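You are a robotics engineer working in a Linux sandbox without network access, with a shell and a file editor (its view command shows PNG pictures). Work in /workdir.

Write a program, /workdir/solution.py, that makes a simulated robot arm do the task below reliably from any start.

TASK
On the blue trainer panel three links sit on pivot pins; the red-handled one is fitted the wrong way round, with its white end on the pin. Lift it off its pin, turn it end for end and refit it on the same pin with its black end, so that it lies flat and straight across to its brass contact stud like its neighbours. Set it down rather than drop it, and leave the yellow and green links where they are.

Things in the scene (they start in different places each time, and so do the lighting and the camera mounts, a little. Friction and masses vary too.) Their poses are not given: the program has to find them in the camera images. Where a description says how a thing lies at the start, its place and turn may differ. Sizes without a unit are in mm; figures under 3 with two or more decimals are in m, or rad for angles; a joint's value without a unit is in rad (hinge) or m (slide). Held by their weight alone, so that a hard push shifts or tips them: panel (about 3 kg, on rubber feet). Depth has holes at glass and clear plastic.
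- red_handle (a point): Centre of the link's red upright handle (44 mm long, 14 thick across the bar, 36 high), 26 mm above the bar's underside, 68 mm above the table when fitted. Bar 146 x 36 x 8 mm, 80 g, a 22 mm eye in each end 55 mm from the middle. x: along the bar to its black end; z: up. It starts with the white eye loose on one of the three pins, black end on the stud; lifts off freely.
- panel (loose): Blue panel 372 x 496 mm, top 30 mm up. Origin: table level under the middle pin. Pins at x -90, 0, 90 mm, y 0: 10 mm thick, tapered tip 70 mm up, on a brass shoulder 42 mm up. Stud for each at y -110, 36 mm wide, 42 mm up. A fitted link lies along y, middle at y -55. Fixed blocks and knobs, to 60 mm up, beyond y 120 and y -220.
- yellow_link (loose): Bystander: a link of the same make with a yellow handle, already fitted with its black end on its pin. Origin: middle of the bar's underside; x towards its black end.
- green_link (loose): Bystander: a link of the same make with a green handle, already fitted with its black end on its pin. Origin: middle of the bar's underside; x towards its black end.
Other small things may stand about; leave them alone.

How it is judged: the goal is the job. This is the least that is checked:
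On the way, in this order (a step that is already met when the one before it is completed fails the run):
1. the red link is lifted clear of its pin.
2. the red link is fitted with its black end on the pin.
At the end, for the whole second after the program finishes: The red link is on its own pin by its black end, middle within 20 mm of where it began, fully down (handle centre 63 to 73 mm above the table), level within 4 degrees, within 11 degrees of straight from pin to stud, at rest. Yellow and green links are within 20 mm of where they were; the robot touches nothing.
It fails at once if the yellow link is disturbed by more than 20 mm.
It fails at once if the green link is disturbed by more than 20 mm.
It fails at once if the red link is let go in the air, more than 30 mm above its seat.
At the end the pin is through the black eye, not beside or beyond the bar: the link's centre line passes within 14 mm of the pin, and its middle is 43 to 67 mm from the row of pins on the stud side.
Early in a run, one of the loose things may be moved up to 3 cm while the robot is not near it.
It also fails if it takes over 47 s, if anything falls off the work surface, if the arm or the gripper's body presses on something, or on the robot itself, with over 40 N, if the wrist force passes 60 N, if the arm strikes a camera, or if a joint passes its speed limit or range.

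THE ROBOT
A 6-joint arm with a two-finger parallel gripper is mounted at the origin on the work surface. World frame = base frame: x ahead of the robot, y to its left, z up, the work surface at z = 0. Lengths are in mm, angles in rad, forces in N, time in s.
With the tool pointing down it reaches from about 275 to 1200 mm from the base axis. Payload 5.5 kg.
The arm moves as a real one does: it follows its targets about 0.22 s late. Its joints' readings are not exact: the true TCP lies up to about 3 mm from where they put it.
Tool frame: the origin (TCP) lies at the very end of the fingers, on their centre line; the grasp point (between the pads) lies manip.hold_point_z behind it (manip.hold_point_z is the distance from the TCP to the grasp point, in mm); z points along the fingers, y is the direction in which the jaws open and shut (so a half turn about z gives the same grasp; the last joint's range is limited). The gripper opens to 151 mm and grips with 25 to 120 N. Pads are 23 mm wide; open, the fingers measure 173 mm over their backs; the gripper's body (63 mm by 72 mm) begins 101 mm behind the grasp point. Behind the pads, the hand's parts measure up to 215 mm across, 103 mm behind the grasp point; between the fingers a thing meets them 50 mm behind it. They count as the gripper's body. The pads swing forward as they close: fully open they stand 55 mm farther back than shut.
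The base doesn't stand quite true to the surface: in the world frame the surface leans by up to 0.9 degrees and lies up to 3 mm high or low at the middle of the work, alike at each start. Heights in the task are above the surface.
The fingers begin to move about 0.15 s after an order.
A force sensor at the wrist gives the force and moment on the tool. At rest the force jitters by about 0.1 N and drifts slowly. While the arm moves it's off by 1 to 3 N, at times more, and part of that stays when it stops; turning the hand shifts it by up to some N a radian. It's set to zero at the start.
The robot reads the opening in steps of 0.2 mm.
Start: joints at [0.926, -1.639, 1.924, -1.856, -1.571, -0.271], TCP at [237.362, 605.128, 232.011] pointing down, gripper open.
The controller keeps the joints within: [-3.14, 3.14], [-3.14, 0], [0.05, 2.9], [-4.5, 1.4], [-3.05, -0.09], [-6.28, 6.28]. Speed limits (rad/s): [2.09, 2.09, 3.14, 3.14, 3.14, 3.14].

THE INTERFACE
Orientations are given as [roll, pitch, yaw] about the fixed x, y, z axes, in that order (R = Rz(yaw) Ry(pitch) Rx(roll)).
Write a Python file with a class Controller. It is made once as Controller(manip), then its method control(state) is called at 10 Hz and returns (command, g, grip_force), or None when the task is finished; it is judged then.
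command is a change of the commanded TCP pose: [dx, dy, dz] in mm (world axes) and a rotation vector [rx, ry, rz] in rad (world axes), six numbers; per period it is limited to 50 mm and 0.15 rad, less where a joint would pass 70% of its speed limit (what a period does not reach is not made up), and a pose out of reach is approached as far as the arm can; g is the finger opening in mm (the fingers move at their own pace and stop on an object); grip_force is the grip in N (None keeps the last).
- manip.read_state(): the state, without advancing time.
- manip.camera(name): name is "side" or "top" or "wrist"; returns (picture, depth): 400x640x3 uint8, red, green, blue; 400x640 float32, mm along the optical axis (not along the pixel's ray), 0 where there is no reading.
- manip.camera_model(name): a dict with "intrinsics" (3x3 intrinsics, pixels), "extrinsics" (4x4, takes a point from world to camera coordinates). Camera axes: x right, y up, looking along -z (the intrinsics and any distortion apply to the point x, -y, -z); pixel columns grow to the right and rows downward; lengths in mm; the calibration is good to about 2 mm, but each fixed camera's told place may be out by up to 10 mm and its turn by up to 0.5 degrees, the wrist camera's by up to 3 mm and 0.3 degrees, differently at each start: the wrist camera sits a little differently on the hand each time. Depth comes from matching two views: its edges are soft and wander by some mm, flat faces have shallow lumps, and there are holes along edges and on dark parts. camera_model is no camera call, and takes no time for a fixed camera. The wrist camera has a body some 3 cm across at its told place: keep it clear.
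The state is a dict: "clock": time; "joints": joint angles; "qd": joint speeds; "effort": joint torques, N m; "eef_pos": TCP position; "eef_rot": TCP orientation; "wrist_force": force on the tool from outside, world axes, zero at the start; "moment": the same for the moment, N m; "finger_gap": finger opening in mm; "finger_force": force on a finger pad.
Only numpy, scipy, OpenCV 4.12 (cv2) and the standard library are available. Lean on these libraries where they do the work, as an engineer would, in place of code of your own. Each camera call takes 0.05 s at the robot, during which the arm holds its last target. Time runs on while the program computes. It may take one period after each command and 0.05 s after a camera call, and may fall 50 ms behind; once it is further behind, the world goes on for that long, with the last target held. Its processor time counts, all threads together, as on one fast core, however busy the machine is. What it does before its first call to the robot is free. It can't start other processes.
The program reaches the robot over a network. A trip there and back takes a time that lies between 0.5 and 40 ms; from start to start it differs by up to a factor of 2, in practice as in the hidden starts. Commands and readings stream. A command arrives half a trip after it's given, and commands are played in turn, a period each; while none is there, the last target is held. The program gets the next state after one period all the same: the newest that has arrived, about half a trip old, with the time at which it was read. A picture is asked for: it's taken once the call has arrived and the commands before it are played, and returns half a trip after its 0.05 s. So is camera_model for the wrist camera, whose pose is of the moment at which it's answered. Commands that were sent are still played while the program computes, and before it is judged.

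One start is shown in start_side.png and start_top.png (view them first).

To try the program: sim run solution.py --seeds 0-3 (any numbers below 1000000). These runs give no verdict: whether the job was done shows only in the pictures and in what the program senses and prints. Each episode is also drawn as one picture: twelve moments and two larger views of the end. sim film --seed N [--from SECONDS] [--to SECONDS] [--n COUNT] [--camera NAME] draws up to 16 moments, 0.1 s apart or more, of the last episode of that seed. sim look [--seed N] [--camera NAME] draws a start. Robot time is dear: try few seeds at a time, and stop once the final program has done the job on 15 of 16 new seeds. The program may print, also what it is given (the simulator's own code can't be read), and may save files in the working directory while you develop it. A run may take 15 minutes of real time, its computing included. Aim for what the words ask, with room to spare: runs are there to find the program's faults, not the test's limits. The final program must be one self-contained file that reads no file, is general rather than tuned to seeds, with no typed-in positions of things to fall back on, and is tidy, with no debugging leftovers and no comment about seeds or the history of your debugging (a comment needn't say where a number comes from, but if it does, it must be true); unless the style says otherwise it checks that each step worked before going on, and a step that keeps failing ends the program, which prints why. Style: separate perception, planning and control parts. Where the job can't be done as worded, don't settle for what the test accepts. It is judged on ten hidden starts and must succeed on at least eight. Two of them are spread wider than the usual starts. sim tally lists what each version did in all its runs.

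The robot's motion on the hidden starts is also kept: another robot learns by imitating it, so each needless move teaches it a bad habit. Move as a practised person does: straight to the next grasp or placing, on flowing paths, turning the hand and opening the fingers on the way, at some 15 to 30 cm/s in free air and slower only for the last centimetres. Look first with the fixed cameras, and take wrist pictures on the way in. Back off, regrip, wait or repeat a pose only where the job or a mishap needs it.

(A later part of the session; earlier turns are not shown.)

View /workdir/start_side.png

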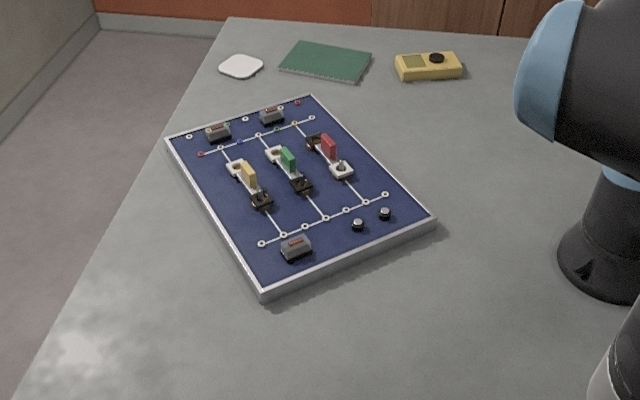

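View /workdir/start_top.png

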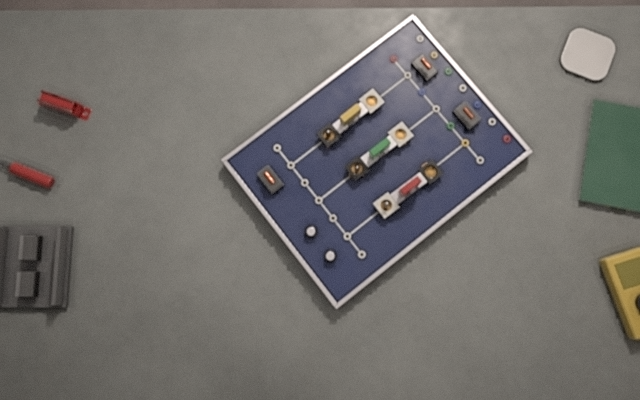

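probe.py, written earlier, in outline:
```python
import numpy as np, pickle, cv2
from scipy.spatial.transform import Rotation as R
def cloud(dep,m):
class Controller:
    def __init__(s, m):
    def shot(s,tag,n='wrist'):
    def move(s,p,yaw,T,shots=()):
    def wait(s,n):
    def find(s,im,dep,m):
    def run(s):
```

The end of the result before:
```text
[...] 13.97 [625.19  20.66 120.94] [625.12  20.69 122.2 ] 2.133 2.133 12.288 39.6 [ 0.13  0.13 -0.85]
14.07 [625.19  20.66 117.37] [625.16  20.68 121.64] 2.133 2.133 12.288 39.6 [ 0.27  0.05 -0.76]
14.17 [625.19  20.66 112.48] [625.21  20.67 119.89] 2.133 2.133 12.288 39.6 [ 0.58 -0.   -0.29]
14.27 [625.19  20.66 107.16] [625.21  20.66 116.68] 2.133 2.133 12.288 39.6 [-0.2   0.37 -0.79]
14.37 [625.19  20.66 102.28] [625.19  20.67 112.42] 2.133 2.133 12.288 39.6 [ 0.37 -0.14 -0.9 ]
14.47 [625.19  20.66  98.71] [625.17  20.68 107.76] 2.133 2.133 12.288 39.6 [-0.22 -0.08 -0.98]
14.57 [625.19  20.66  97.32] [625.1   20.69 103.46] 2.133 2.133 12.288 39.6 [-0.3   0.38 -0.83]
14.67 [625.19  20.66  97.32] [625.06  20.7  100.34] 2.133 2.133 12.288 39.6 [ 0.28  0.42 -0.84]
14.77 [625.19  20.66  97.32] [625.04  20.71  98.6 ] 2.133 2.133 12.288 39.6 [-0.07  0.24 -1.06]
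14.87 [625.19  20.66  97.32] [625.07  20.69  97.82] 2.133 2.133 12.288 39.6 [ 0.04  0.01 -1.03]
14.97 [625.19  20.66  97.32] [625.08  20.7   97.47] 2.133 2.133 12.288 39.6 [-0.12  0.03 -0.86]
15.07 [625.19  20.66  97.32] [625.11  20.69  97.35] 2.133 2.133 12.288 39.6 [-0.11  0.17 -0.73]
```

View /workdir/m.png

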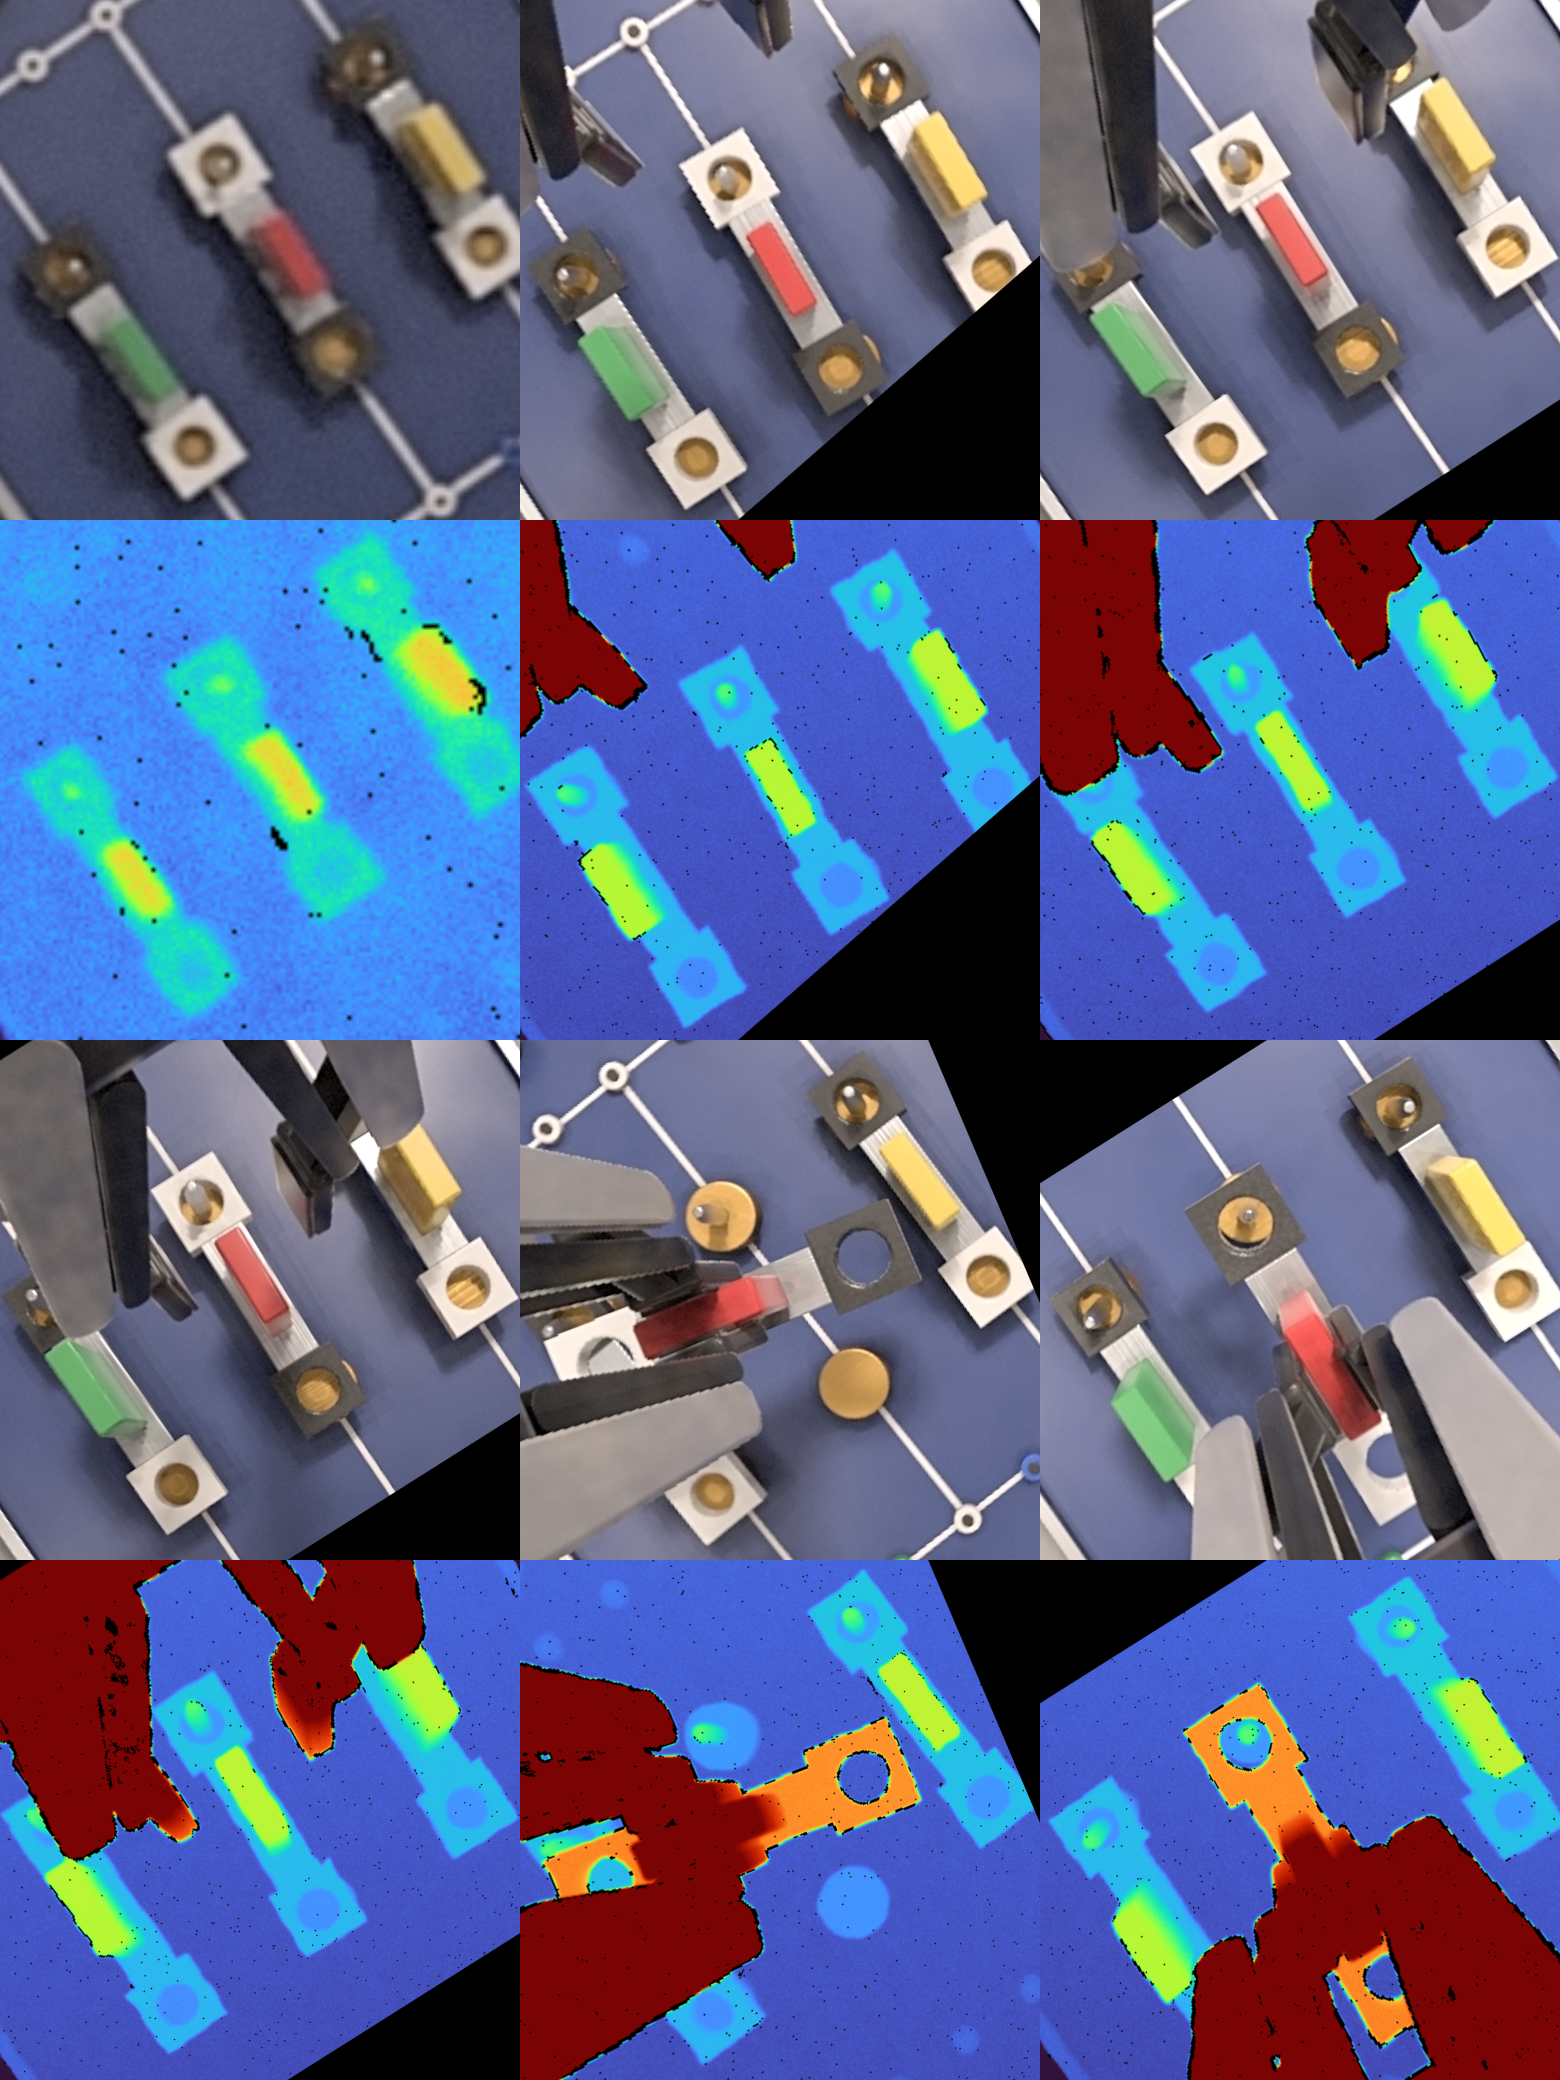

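```bash
cd /workdir; cat > v.py <<'E'
import pickle,numpy as np,cv2
from probe import cloud
np.set_printoptions(precision=2,suppress=True,linewidth=250)
S,L=pickle.load(open('data/p1.pkl','rb'))
o=[]
for s in S:
  if s['tag'] in('turned','low','mov17','mov28'):
    P=cloud(s['dep'],s['m0'])
    z=cv2.applyColorMap(np.clip((P[...,2]-30)*2.8,0,255).astype('u1'),cv2.COLORMAP_TURBO);z[s['dep']==0]=0
    o.append(np.vstack([cv2.resize(a[75:165,240:330],None,fx=5,fy=5,interpolation=0) for a in(s['im'][...,::-1],z)]))
    if s['tag'] in('turned','low'):
      h=P[...,2]-33.6
      for lo in(20,25,30,33):
        m=(h>lo)&(h<45)&(np.hypot(P[...,0]-597.5,P[...,1]-64.5)<8); print(s['tag'],lo,m.sum(),P[m].mean(0),h[m].max())
cv2.imwrite('m.png',np.hstack(o))
E
python3 v.py
```

View /workdir/m.png

```text
turned 20 268 [598.55  65.73  66.28] 41.238396264182505
turned 25 222 [598.54  65.65  68.47] 41.238396264182505
turned 30 186 [598.57  65.6   70.  ] 41.238396264182505
turned 33 152 [598.45  65.51  71.11] 41.238396264182505
low 20 286 [598.61  65.77  66.8 ] 41.29529194558034
low 25 246 [598.57  65.9   68.56] 41.29529194558034
low 30 207 [598.58  65.78  69.95] 41.29529194558034
low 33 169 [598.49  65.7   71.04] 41.29529194558034
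```

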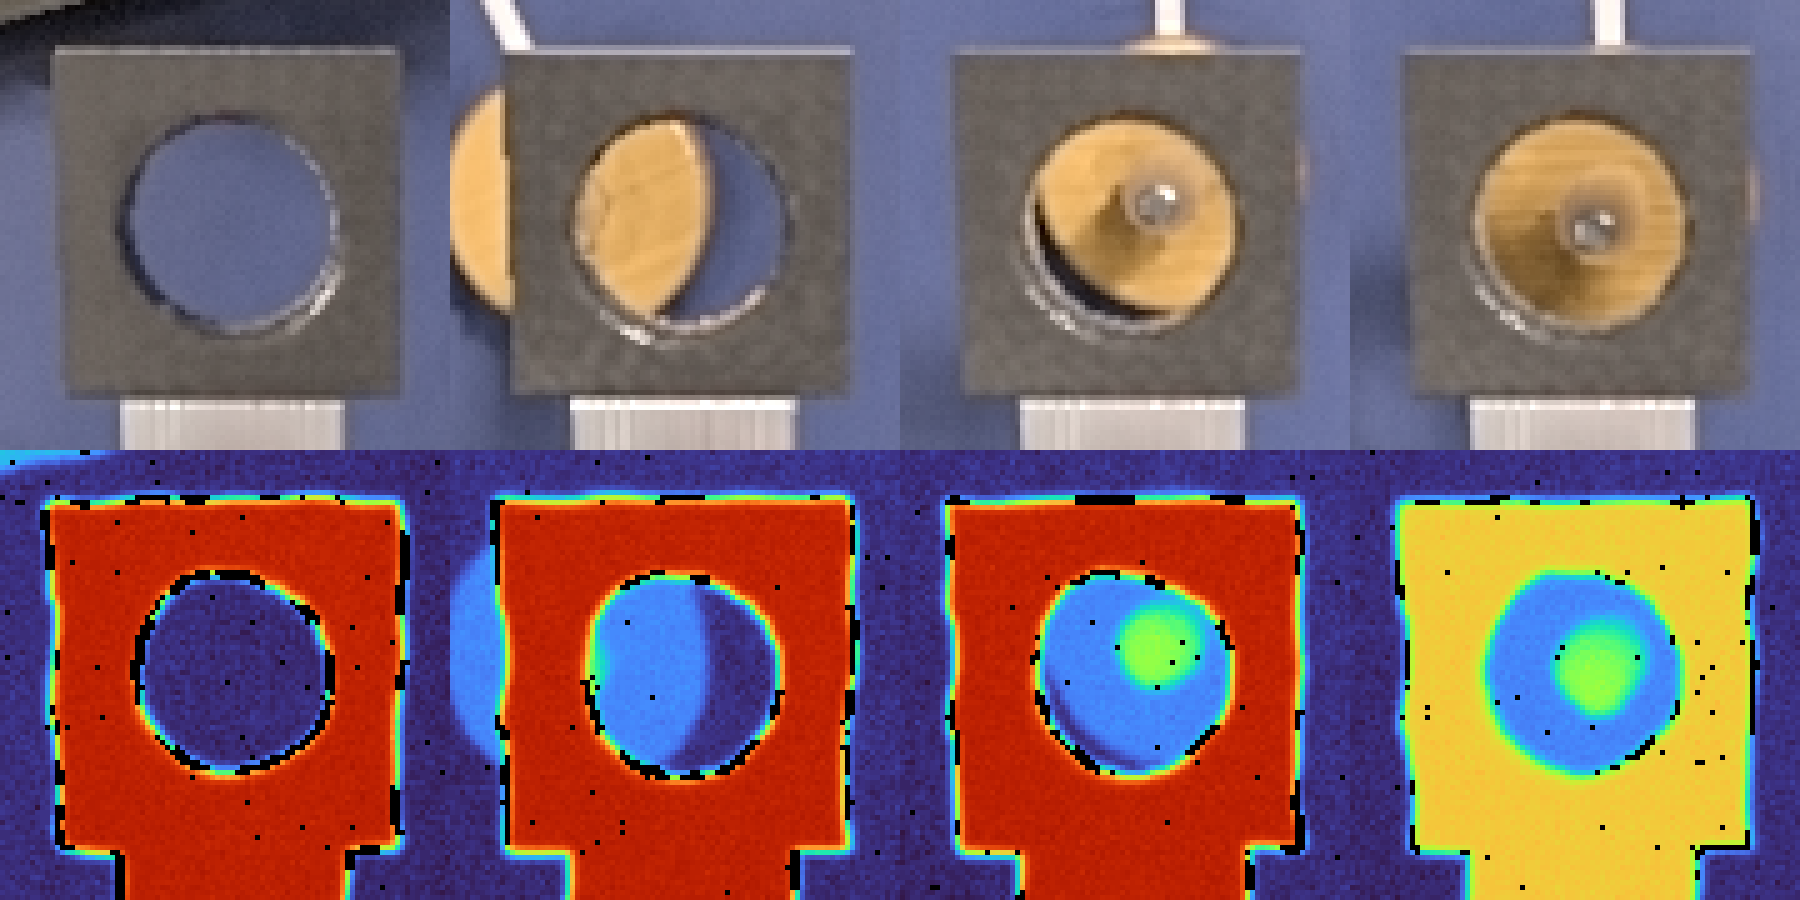

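```bash
cd /workdir; cat > solution.py <<'E'
"""Turn the red link end for end and refit it on its pin by its black eye.

The hand takes the handle with the wrist camera over the black end, so that camera
sees pin and stud during the turn and, through the black eye, the pin after it.

Lengths are in mm, angles in rad. Heights are above the panel's top face.
A pose is (x, y, z, tilt_x, tilt_y, yaw): the place of the TCP and the turn of a
"hand frame", which is the tool frame with z pointing up instead of down.
"""
from dataclasses import dataclass

import cv2
import numpy as np
from scipy.spatial.transform import Rotation, Slerp

# The panel and the link
SEAT_HEIGHT = 12.0          # top of the pin's shoulder and of the stud
BAR_TOP = 20.0
PIN_TOP = 40.0
HANDLE_TOP = 56.0
HANDLE_LENGTH, HANDLE_THICKNESS = 44.0, 14.0
EYE_OFFSET = 55.0           # from the link's middle to either eye
EYE_RADIUS, PIN_RADIUS, STUD_RADIUS = 11.0, 5.0, 18.0

# The robot
PERIOD = 0.1
CAMERA_TIME = 0.05
TOOL_FROM_HAND = Rotation.from_euler("x", np.pi)
LAST_JOINT_RANGE = 6.0
MAX_TURN_STEP = 0.148

# The motion
GRASP_HEIGHT = 27.0         # of the TCP: the fingertips stay above the bar
LOOK_RISE = 80.0            # above the grasp pose, for wrist pictures of the link
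TURN_RISE = 62.0            # the bar swings above the neighbours' handles
AIM_RISE = 42.0             # the bar hangs just above the pin's tip
SEAT_PRESS = 0.5            # how far past the seat the set-down aims
TRAVEL_SPEED, TURN_SPEED = 280.0, 1.4
OPENING, GRIP_FORCE = 46.0, 35.0
TOUCH_FORCE, BLOCKED_FORCE = 2.5, 12.0
TRIES = 3


class StepFailed(Exception):
    """A step could not be made to work; the message says why."""


def wrap(angle):
    return (angle + np.pi) % (2 * np.pi) - np.pi


def heading(vector):
    return np.arctan2(vector[1], vector[0])


def orientation(pose):
    return Rotation.from_rotvec([pose[3], pose[4], 0.0]) * Rotation.from_euler("z", pose[5])


def transform(rotation, position):
    matrix = np.eye(4)
    matrix[:3, :3], matrix[:3, 3] = rotation.as_matrix(), position
    return matrix


def hand_rotation(state):
    return Rotation.from_euler("xyz", state["eef_rot"]) * TOOL_FROM_HAND


def hand_frame(state):
    return transform(hand_rotation(state), state["eef_pos"])


def apply(matrix, points):
    return points @ matrix[:3, :3].T + matrix[:3, 3]


# ------------------------------------------------------------------ perception

@dataclass
class Plane:
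    point: np.ndarray
    normal: np.ndarray

    def height(self, points):
        return points @ self.normal - self.point @ self.normal

    def at_height(self, point, height):
        """The point moved along the normal to the given height."""
        return point + (height - self.height(point)) * self.normal


@dataclass
class Link:
    """A link on the panel, or the place where one belongs."""
    middle: np.ndarray      # of the bar's underside
    yaw: float              # towards the black end
    panel: Plane

    def eye(self, side):
        """The black (+1) or the white (-1) eye, at the bar's underside."""
        along = np.array([np.cos(self.yaw), np.sin(self.yaw), 0.0])
        return self.panel.at_height(self.middle + side * EYE_OFFSET * along, SEAT_HEIGHT)


class View:
    """A picture with a world point for each pixel (NaN where there is no depth)."""

    def __init__(self, picture, depth, intrinsics, world_from_camera, hand=None):
        self.picture, self.hand = picture, hand
        self.hsv = cv2.cvtColor(picture, cv2.COLOR_RGB2HSV)
        optics = intrinsics @ np.diag([1.0, -1.0, -1.0])
        self.projection = optics @ np.linalg.inv(world_from_camera)[:3]
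        depth = np.where(depth > 0, depth, np.float32(np.nan))
        rows, columns = np.indices(depth.shape, dtype=np.float32, sparse=True)
        scaled_pixels = cv2.merge([columns * depth, rows * depth, depth])
        unproject = np.c_[world_from_camera[:3, :3] @ np.linalg.inv(optics), world_from_camera[:3, 3]]
        self.points = cv2.transform(scaled_pixels, unproject)

    def heights(self, plane):
        return cv2.transform(self.points, np.r_[plane.normal, -plane.point @ plane.normal][None])

    def rectify(self, image, centre, normal, half_size, cell):
        """Resample an image on a square in the plane through centre.

        Returns the patch and the matrix that takes its (column, row, 1) to the world.
        """
        u = np.cross([0.0, 1.0, 0.0], normal)
        u /= np.linalg.norm(u)
        v = np.cross(normal, u)
        to_world = np.c_[u * cell, v * cell, centre - half_size * (u + v)]
        homography = self.projection @ np.vstack([to_world, [0.0, 0.0, 1.0]])
        size = 2 * round(half_size / cell) + 1
        flags = cv2.INTER_LINEAR | cv2.WARP_INVERSE_MAP
        return cv2.warpPerspective(image, homography, (size, size), flags=flags), to_world


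def find_panel(view):
    """The plane of the blue panel and the convex outline of what is seen of it, or None."""
    blue = cv2.inRange(view.hsv, (102, 55, 25), (130, 255, 255))
    blue = cv2.erode(blue, np.ones((5, 5), np.uint8))
    points = view.points[::4, ::4][blue[::4, ::4] > 0].astype(float)
    points = points[(points[:, 2] > 0) & (points[:, 2] < 65)]
    if len(points) < 200:
        return None
    plane = Plane(np.median(points, axis=0), np.array([0.0, 0.0, 1.0]))
    for tolerance in (12.0, 6.0, 4.0):
        inliers = points[np.abs(plane.height(points)) < tolerance]
        if len(inliers) < 150:
            return None
        normal = np.linalg.eigh(np.cov(inliers.T))[1][:, 0]
        plane = Plane(inliers.mean(axis=0), normal * np.sign(normal[2]))
    return plane, cv2.convexHull(inliers[:, :2].astype(np.float32))


def find_handle(view, panel, outline):
    """The middle of the red handle's top and the direction of its length, or None."""
    red = cv2.inRange(view.hsv, (0, 60, 35), (9, 255, 255)) | cv2.inRange(view.hsv, (165, 60, 35), (180, 255, 255))
    raised = np.abs(view.heights(panel) - HANDLE_TOP) < 12
    mask = (red > 0) & raised
    joined = cv2.dilate(mask.astype(np.uint8), np.ones((3, 3), np.uint8))
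    count, labels, stats, _ = cv2.connectedComponentsWithStats(joined)
    for label in 1 + np.argsort(-stats[1:count, cv2.CC_STAT_AREA])[:4]:
        points = view.points[mask & (labels == label)].astype(float)
        if len(points) < 30:
            break
        axes = np.linalg.eigh(np.cov(points[:, :2].T))[1][:, ::-1]
        low, high = np.percentile(points[:, :2] @ axes, [2, 98], axis=0)
        length, thickness = high - low
        middle = axes @ (low + high) / 2
        on_panel = cv2.pointPolygonTest(outline, tuple(middle), False) > 0
        if on_panel and abs(length - HANDLE_LENGTH) < 10 and abs(thickness - HANDLE_THICKNESS) < 8:
            height = np.percentile(panel.height(points), 70)
            return panel.at_height(np.r_[middle, points[:, 2].mean()], height), heading(axes[:, 0])
    return None


def end_brightness(view, eye, normal):
    """The grey level of the bar round an eye, or None if that is out of the picture."""
    grey = cv2.cvtColor(view.picture, cv2.COLOR_RGB2GRAY)
    patch, _ = view.rectify(grey, eye + (BAR_TOP - SEAT_HEIGHT) * normal, normal, 18, 1.0)
    radius = np.hypot(*(np.indices(patch.shape) - 18))
    ring = patch[(radius > 13) & (radius < 18) & (patch > 0)]
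    return float(np.median(ring)) if ring.size > 100 else None


def find_link(view, expected_yaw=None):
    """The red link, or None.

    Which end is black is read from the picture; only if that does not show it is the
    end nearer to expected_yaw taken.
    """
    found = find_panel(view)
    handle = found and find_handle(view, *found)
    if not handle:
        return None
    (panel, _), (top, yaw) = found, handle
    link = Link(top - (HANDLE_TOP - SEAT_HEIGHT) * panel.normal, yaw, panel)
    ahead, behind = (end_brightness(view, link.eye(side), panel.normal) for side in (1, -1))
    if ahead and behind and max(ahead, behind) > 1.4 * min(ahead, behind):
        reverse = ahead > behind
    elif expected_yaw is not None:
        reverse = abs(wrap(yaw - expected_yaw)) > np.pi / 2
    else:
        return None
    link.yaw = wrap(yaw + np.pi * reverse)
    return link


def find_circle(view, inside, outside, guess, normal, radius, reach):
    """The centre of a round edge between two pixel masks, within reach of guess, or None.

    Pixels in neither mask count as hidden, so part of the edge may be covered.
    """
    cell, band = 0.5, 3.0
    field = inside.astype(np.float32) - outside.astype(np.float32)
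    patch, to_world = view.rectify(field, guess, normal, radius + band + reach, cell)
    half = round((radius + band) / cell)
    beyond = np.hypot(*(np.indices((2 * half + 1,) * 2) - half)) * cell - radius
    inner, outer = (beyond < 0) & (beyond > -band), (beyond >= 0) & (beyond < band)
    template = (inner / inner.sum() - outer / outer.sum()).astype(np.float32) / 2
    _, score, _, (column, row) = cv2.minMaxLoc(cv2.matchTemplate(patch, template, cv2.TM_CCORR))
    return to_world @ [column + half, row + half, 1.0] if score > 0.5 else None


def find_seat(view, expected):
    """Where the link belongs, from the bared pin's shoulder and the stud, or None."""
    found = find_panel(view)
    if not found:
        return None
    panel = found[0]
    height = view.heights(panel)
    post, floor = (height > SEAT_HEIGHT - 4) & (height < PIN_TOP + 4), height <= SEAT_HEIGHT - 4
    guesses = (panel.at_height(expected.eye(side), SEAT_HEIGHT - 1) for side in (1, -1))
    pin, stud = (find_circle(view, post, floor, guess, panel.normal, STUD_RADIUS, 16) for guess in guesses)
    if pin is None or stud is None or abs(np.linalg.norm(pin - stud) - 2 * EYE_OFFSET) > 5:
        return None
    return Link(panel.at_height((pin + stud) / 2, SEAT_HEIGHT), heading(pin - stud), panel)


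def find_held_eye(view, expected):
    """The held link's black eye in the hand frame, at the bar's underside, or None."""
    up = view.hand[:3, 2]
    half_bar = (BAR_TOP - SEAT_HEIGHT) / 2
    bar = Plane(apply(view.hand, expected) + half_bar * up, up)
    height = view.heights(bar)
    eye = find_circle(view, height < -10, np.abs(height) <= 10, bar.point, up, EYE_RADIUS, 9)
    return None if eye is None else apply(np.linalg.inv(view.hand), eye - half_bar * up)


def find_seat_through_eye(view, expected):
    """The seat, moved to the pin's tip as it shows through the held link's eye, or None."""
    found = find_panel(view)
    if not found:
        return None
    panel = found[0]
    height = view.heights(panel)
    tip, below = (height > PIN_TOP - 14) & (height < PIN_TOP + 4), height <= PIN_TOP - 14
    guess = panel.at_height(expected.eye(1), PIN_TOP - 8)
    pin = find_circle(view, tip, below, guess, panel.normal, PIN_RADIUS, 9)
    if pin is None:
        return None
    return Link(panel.at_height(expected.middle + pin - guess, SEAT_HEIGHT), expected.yaw, panel)


def is_fitted(link, seat):
    """Whether the link lies fully down and straight, with its black eye round the pin."""
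    return (abs(link.panel.height(link.middle) - SEAT_HEIGHT) < 3.5
            and abs(wrap(link.yaw - seat.yaw)) < np.radians(7)
            and np.linalg.norm((link.eye(1) - seat.eye(1))[:2]) < EYE_RADIUS - 2)


class Cameras:
    """Takes pictures and places them in the world, also while the arm moves."""

    def __init__(self, manip):
        self.manip = manip
        model = manip.camera_model("wrist")
        self.wrist_intrinsics = model["intrinsics"]
        self.hand_from_wrist = np.linalg.inv(model["extrinsics"] @ hand_frame(manip.read_state()))

    def fixed(self, name):
        model = self.manip.camera_model(name)
        return View(*self.manip.camera(name), model["intrinsics"], np.linalg.inv(model["extrinsics"]))

    def wrist(self):
        before = self.manip.read_state()
        picture, depth = self.manip.camera("wrist")
        after = self.manip.read_state()
        # The picture is of the moment at which the camera's own time began.
        share = 1 - CAMERA_TIME / max(after["clock"] - before["clock"], CAMERA_TIME)
        turn = Slerp([0, 1], Rotation.concatenate([hand_rotation(before), hand_rotation(after)]))
        hand = transform(turn(share), (1 - share) * before["eef_pos"] + share * after["eef_pos"])
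        return View(picture, depth, self.wrist_intrinsics, hand @ self.hand_from_wrist, hand)


# -------------------------------------------------------------------- planning

def rise(height):
    return np.array([0.0, 0.0, height, 0.0, 0.0, 0.0])


def pose_square_to(panel, position, yaw):
    return np.r_[position, -panel.normal[1], panel.normal[0], yaw]


def grasp_pose(link, near_yaw):
    """The fingers astride the handle, the wrist camera over the black end."""
    position = link.middle + (GRASP_HEIGHT - SEAT_HEIGHT) * link.panel.normal
    return pose_square_to(link.panel, position, near_yaw + wrap(link.yaw - near_yaw))


def seated_pose(seat, held_eye, near_yaw):
    """The pose that lays the held eye round the pin and the bar towards the stud."""
    pose = pose_square_to(seat.panel, np.zeros(3), near_yaw + wrap(seat.yaw - near_yaw))
    pose[:3] = seat.eye(1) - orientation(pose).apply(held_eye)
    return pose


def choose_turn(change, last_joint):
    """The turn that makes a change of yaw; a half turn goes left if the last joint allows."""
    turn = wrap(change - 1.0) + 1.0
    if abs(last_joint - turn) > LAST_JOINT_RANGE:
        turn -= np.sign(turn) * 2 * np.pi
    return turn


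@dataclass
class Stroke:
    """A change of pose that speeds up smoothly, cruises and slows down smoothly."""
    change: np.ndarray
    start: float
    duration: float
    ramp: float

    def to_go(self, time):
        def ramp_distance(t):
            t = min(t, self.ramp)
            return (t - self.ramp / np.pi * np.sin(np.pi * t / self.ramp)) / 2

        t = np.clip(time - self.start, 0.0, self.duration)
        cruise = np.clip(t - self.ramp, 0.0, self.duration - 2 * self.ramp)
        distance = ramp_distance(t) + cruise + self.ramp / 2 - ramp_distance(self.duration - t)
        return self.change * (1 - distance / (self.duration - self.ramp))


class Path:
    """The commanded pose as a sum of overlapping strokes, so moves and corrections blend."""

    def __init__(self, pose):
        self.pose, self.goal = pose.copy(), pose.copy()
        self.strokes, self.time = [], 0.0

    def add(self, change, duration, delay=0.0, ramp=np.inf):
        self.strokes.append(Stroke(change, self.time + delay, duration, min(ramp, duration / 2)))
        self.goal = self.goal + change

    def steer_to(self, goal, duration):
        self.add(goal - self.goal, duration)

    def halt(self):
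        self.strokes, self.goal = [], self.pose.copy()

    def to_go(self):
        return self.goal - self.pose

    def step(self):
        """Advance one period and return the command for it."""
        self.time += PERIOD
        self.strokes = [s for s in self.strokes if s.start + s.duration > self.time + 1e-6]
        change = self.goal - sum(s.to_go(self.time) for s in self.strokes) - self.pose
        change[3:] *= MAX_TURN_STEP / max(np.linalg.norm(change[3:]), MAX_TURN_STEP)
        turn = orientation(self.pose + change) * orientation(self.pose).inv()
        self.pose = self.pose + change
        return np.r_[change[:3], turn.as_rotvec()]


def plan_travel(path, goal):
    """Cross to the goal at height, turning on the way, and curve down into it."""
    change = goal - path.goal
    ramp = 0.8
    duration = ramp + max(np.hypot(*change[:2]) / TRAVEL_SPEED, abs(change[5]) / TURN_SPEED + 0.2)
    path.add(change * [1, 1, 0, 0, 0, 0], duration, ramp=ramp)
    path.add(change * [0, 0, 0, 1, 1, 1], duration - 0.2, ramp=ramp)
    path.add(rise(change[2]), 1.6, delay=max(duration - 1.2, 0.0))


def plan_lift_and_turn(path, turn):
    """Lift off the pin, turn once clear of it, and sink towards it as the turn ends."""
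    clear, ramp = 0.45, 0.5
    duration = ramp + abs(turn) / TURN_SPEED
    path.add(rise(TURN_RISE), 0.8)
    path.add(np.array([0, 0, 0, 0, 0, turn]), duration, delay=clear, ramp=ramp)
    path.add(rise(AIM_RISE - TURN_RISE), 1.0, delay=clear + duration - 0.5)


# --------------------------------------------------------------------- control

class Controller:
    """Runs the job as a generator that yields once for each control period."""

    def __init__(self, manip):
        self.cameras = Cameras(manip)
        self.state = manip.read_state()
        yaw = heading(hand_frame(self.state)[:3, 0])
        self.path = Path(np.r_[self.state["eef_pos"], 0.0, 0.0, yaw])
        self.opening = OPENING
        self.job = self.run()

    def control(self, state):
        self.state = state
        try:
            next(self.job)
        except StopIteration:
            return None
        except StepFailed as reason:
            print(f"Stopped: {reason}.")
            return None
        return self.path.step(), self.opening, GRIP_FORCE

    def run(self):
        link = self.survey()
        plan_travel(self.path, grasp_pose(link, self.path.goal[5]) + rise(LOOK_RISE))
        seat = None
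        for _ in range(TRIES):
            link = yield from self.pick_up(link)
            seat, eye = yield from self.turn_round(link, seat or Link(link.middle, link.yaw + np.pi, link.panel))
            seat = yield from self.set_down(seat, eye)
            yield from self.let_go()
            link = yield from self.look_at_link(seat.yaw)
            if is_fitted(link, seat):
                print("The red link is refitted by its black end.")
                return
            print("The link does not lie as it should; taking it up again.")
        raise StepFailed("the link would not lie on its seat")

    # Sensing and waiting

    def distance_to_goal(self):
        return np.linalg.norm(self.path.goal[:3] - self.state["eef_pos"])

    def sideways_to_go(self):
        return np.hypot(*self.path.to_go()[:2])

    def turn_to_goal(self):
        return (orientation(self.path.goal) * hand_rotation(self.state).inv()).magnitude()

    def holds_handle(self):
        return abs(self.state["finger_gap"] - HANDLE_THICKNESS) < 4 and self.state["finger_force"] > GRIP_FORCE / 2

    def wait(self, condition, timeout):
        """Let the path run until the condition holds; returns whether it did in time."""
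        for _ in range(round(timeout / PERIOD)):
            if condition():
                return True
            yield
        return condition()

    def expect(self, condition, what):
        if not (yield from self.wait(condition, 6.0)):
            raise StepFailed(f"the robot did not {what}")

    def survey(self):
        for name in ("top", "side") * TRIES:
            link = find_link(self.cameras.fixed(name))
            if link:
                return link
        raise StepFailed("the fixed cameras do not show the red link")

    def look_at_link(self, expected_yaw):
        """Find the link with the wrist camera, going higher if it is hidden or out of view."""
        for _ in range(TRIES):
            link = find_link(self.cameras.wrist(), expected_yaw)
            if link:
                return link
            self.path.add(rise(50.0), 0.6)
            yield from self.expect(lambda: self.distance_to_goal() < 5, "rise for a better view")
        raise StepFailed("the wrist camera does not show the red link")

    def lower_to(self, goal, duration, arrival):
        """Descend to within arrival of the goal; returns False if something is in the way."""
        free_force = self.state["wrist_force"]

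        def blocked():
            return np.linalg.norm(self.state["wrist_force"] - free_force) > BLOCKED_FORCE

        self.path.add(rise(goal[2] - self.path.goal[2]), duration)
        self.path.steer_to(goal, 0.4)
        yield from self.wait(lambda: blocked() or self.distance_to_goal() < arrival, duration + 1.5)
        if self.distance_to_goal() < max(arrival, 3.0):
            return True
        self.path.halt()
        return False

    # The steps of the job

    def steer_over(self, link):
        """Correct the approach for a new sighting, the more gently the larger the change."""
        goal = grasp_pose(link, self.path.goal[5]) + rise(LOOK_RISE)
        change = goal - self.path.goal
        self.path.steer_to(goal, 0.3 + max(np.linalg.norm(change[:3]) / 100, abs(change[5]) * 1.5))

    def over_goal(self):
        return self.sideways_to_go() < 1.5 and abs(self.path.to_go()[5]) < 0.03

    def pick_up(self, link):
        """Home in on the handle and grip it; returns the link as last seen."""
        yield from self.expect(lambda: self.sideways_to_go() < 20, "reach the panel")
        link = find_link(self.cameras.wrist(), link.yaw) or link
        for _ in range(TRIES):
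            self.steer_over(link)
            yield
            yield from self.expect(self.over_goal, "come over the link")
            link = yield from self.look_at_link(link.yaw)
            grasp = grasp_pose(link, self.path.goal[5])
            if np.hypot(*(grasp - self.path.goal)[:2]) > 8 or abs(grasp[5] - self.path.goal[5]) > 0.15:
                self.steer_over(link)
                yield from self.expect(self.over_goal, "come over the link")
            if (yield from self.lower_to(grasp, 0.5 + (self.path.goal[2] - grasp[2]) / 160, 6.0)):
                self.opening = 0.0
                if (yield from self.wait(self.holds_handle, 1.2)):
                    return link
            print("The handle is not in the grip; trying again.")
            yield from self.let_go()
        raise StepFailed("the red handle could not be gripped")

    def turn_round(self, link, seat):
        """Lift and turn the link; returns its seat and its black eye's place in the hand."""
        eye = apply(np.linalg.inv(transform(orientation(self.path.goal), self.path.goal[:3])), link.eye(1))
        turn = choose_turn(seat.yaw - self.path.goal[5], self.state["joints"][5])
        plan_lift_and_turn(self.path, turn)

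        # Crosswise, the link hides neither the pin nor the stud.
        yield from self.expect(lambda: self.state["eef_pos"][2] > self.path.goal[2] + 10
                               and self.turn_to_goal() < np.radians(90), "turn the link")
        for _ in range(TRIES):
            view = self.cameras.wrist()
            seen_seat, seen_eye = find_seat(view, seat), find_held_eye(view, eye)
            seat, eye = seen_seat or seat, eye if seen_eye is None else seen_eye
            if seen_seat and seen_eye is not None:
                break
            yield
        if not self.holds_handle():
            raise StepFailed("the link is no longer in the grip")
        self.path.steer_to(seated_pose(seat, eye, self.path.goal[5]) + rise(AIM_RISE), 0.8)
        return seat, eye

    def aim(self, seat):
        """Sight the pin through the eye; returns the corrected seat."""
        yield from self.expect(lambda: self.turn_to_goal() < np.radians(3) and self.distance_to_goal() < 12,
                               "bring the eye over the pin")
        for _ in range(TRIES):
            seen = find_seat_through_eye(self.cameras.wrist(), seat)
            if seen:
                return seen
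            yield
            yield
        print("The pin does not show through the eye; lowering by feel.")
        return seat

    def set_down(self, seat, eye):
        """Lower the eye over the pin until the link rests on its seat; returns the seat."""
        for _ in range(TRIES):
            seat = yield from self.aim(seat)
            seated = seated_pose(seat, eye, self.path.goal[5])
            free_force = self.state["wrist_force"][2]
            if (yield from self.lower_to(seated - rise(SEAT_PRESS), 1.0, 1.5)):
                for _ in range(12):
                    if self.state["wrist_force"][2] - free_force > TOUCH_FORCE:
                        return seat
                    if self.distance_to_goal() < 0.8:
                        self.path.add(rise(-0.4), PERIOD)
                    yield
            print("The link did not come down on its seat; lifting it to aim again.")
            self.path.steer_to(seated + rise(AIM_RISE), 0.7)
        raise StepFailed("the black eye would not go down over the pin")

    def let_go(self):
        """Open the fingers and rise clear of the handle."""
        self.opening = OPENING
        yield from self.expect(lambda: self.state["finger_gap"] > HANDLE_THICKNESS + 2, "open its fingers")
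        self.path.add(rise(LOOK_RISE), 0.8)
        yield from self.expect(lambda: self.distance_to_goal() < 4, "rise clear of the link")
E
cat > mkdbg.py <<'E'
# builds dbg.py = solution.py + logging
src=open('solution.py').read()
src+='''
import pickle,time,os
np.set_printoptions(precision=2,suppress=True,linewidth=200)
REC=dict(views=[],log=[]);CUR={}
def _w(name):
    f=globals()[name]
    def g(*a):
        t=time.process_time();r=f(*a)
        d=(r.middle,round(np.degrees(r.yaw),1),'h',round(r.panel.height(r.middle),1),'n',np.degrees(r.panel.normal[:2])) if isinstance(r,Link) else (r,)
        print(round(CUR['s']['clock'],2),name,*d,'tcp',CUR['s']['eef_pos'],'%dms'%(1e3*(time.process_time()-t)))
        return r
    globals()[name]=g
for n in('find_link','find_seat','find_held_eye','find_seat_through_eye'):_w(n)
_f=is_fitted
def is_fitted(l,s):
    print('FINAL eye-pin',(l.eye(1)-s.eye(1)),'dyaw',round(np.degrees(wrap(l.yaw-s.yaw)),1));return _f(l,s)
_vi=View.__init__
def vi(s,*a):
    REC['views'].append(a);_vi(s,*a)
View.__init__=vi
_c=Controller.control
def c(s,st):
    CUR['s']=st;r=_c(s,st);REC['log'].append((st,s.path.pose.copy(),s.opening))
    if r is None:
        n=len(os.listdir('/workdir/data'));fn='/workdir/data/r%03d_%d.pkl'%(n,os.getpid());pickle.dump(REC,open(fn,'wb'));print(fn)
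    return r
Controller.control=c
'''
import sys
if len(sys.argv)>1: src+=open(sys.argv[1]).read()
open('dbg.py','w').write(src)
E
cat > off.py <<'E'
import pickle,time,numpy as np
from solution import *
np.set_printoptions(precision=2,suppress=True)
S,L=pickle.load(open('data/p1.pkl','rb'))
V={}
for s in S:
    t=time.time();v=V[s['tag']]=View(s['im'],s['dep'],s['m0']['intrinsics'],np.linalg.inv(s['m0']['extrinsics']),hand_frame(s['st'][1]))
    l=find_link(v);print(s['tag'],l and (l.middle,np.degrees(l.yaw)),round(time.time()-t,3))
l=find_link(V['h110']);seat=Link(l.middle,l.yaw+np.pi,l.panel)
eye=apply(np.linalg.inv(V['grip'].hand),l.eye(1));print(eye)
for k in('lift','mov12','mov17','mov22','mov25','mov28','turned','low'):
    t=time.time();a=find_seat(V[k],seat);b=find_seat_through_eye(V[k],seat)
    print(k,a and (a.eye(1),np.degrees(a.yaw)),b and b.eye(1),find_held_eye(V[k],eye),round(time.time()-t,3))
d=pickle.load(open('data/p0.pkl','rb'))
for n in('top','side'):
    l=find_link(View(*d[n][0],d[n][1]['intrinsics'],np.linalg.inv(d[n][1]['extrinsics'])));print(n,l and (l.middle,np.degrees(l.yaw)))
E
python3 off.py
```

```text
start None 0.018
top (array([632.06,  21.97,  53.24]), np.float64(-54.9664611030335)) 0.016
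mov20 None 0.008
mov24 None 0.012
mov27 (array([623.79,  22.11,  44.63]), np.float64(-58.80605319844137)) 0.01
h170 (array([625.21,  22.54,  44.91]), np.float64(-57.92604088620882)) 0.013
mov5 (array([625.11,  22.59,  44.86]), np.float64(-58.13389269307138)) 0.011
h110 (array([625.2 ,  22.01,  44.68]), np.float64(-57.82425984095681)) 0.012
h58 (array([625.23,  21.51,  44.48]), np.float64(-58.13697421007298)) 0.01
grip (array([624.1 ,  20.48,  44.84]), np.float64(-60.00412932931)) 0.012
lift None 0.01
mov12 None 0.011
mov17 None 0.007
mov22 None 0.009
mov25 None 0.007
mov28 None 0.009
turned None 0.007
low None 0.012
[ 53.59   0.47 -16.75]
lift None None [ 53.48  -0.65 -16.75] 0.011
mov12 None None [ 53.45  -0.64 -16.75] 0.009
mov17 (array([595.28,  65.23,  45.54]), np.float64(124.20544155629909)) [595.41  65.05  45.54] [ 53.58  -1.11 -16.75] 0.01
mov22 (array([597.24,  64.79,  45.53]), np.float64(123.62420144247912)) [597.91  65.05  45.54] [ 53.25  -0.9  -16.75] 0.011
mov25 None [597.91  64.55  45.55] [ 53.24  -0.59 -16.75] 0.01
mov28 None None [ 53.41  -0.52 -16.75] 0.012
turned None [598.91  65.04  45.63] [ 53.49  -0.65 -16.75] 0.01
low None [598.91  65.54  45.55] [ 53.49  -0.65 -16.75] 0.01
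top (array([572.52, -17.04,  39.02]), np.float64(-33.83232239381786))
side (array([579.9 , -33.56,  37.76]), np.float64(-33.79481946557543))
```

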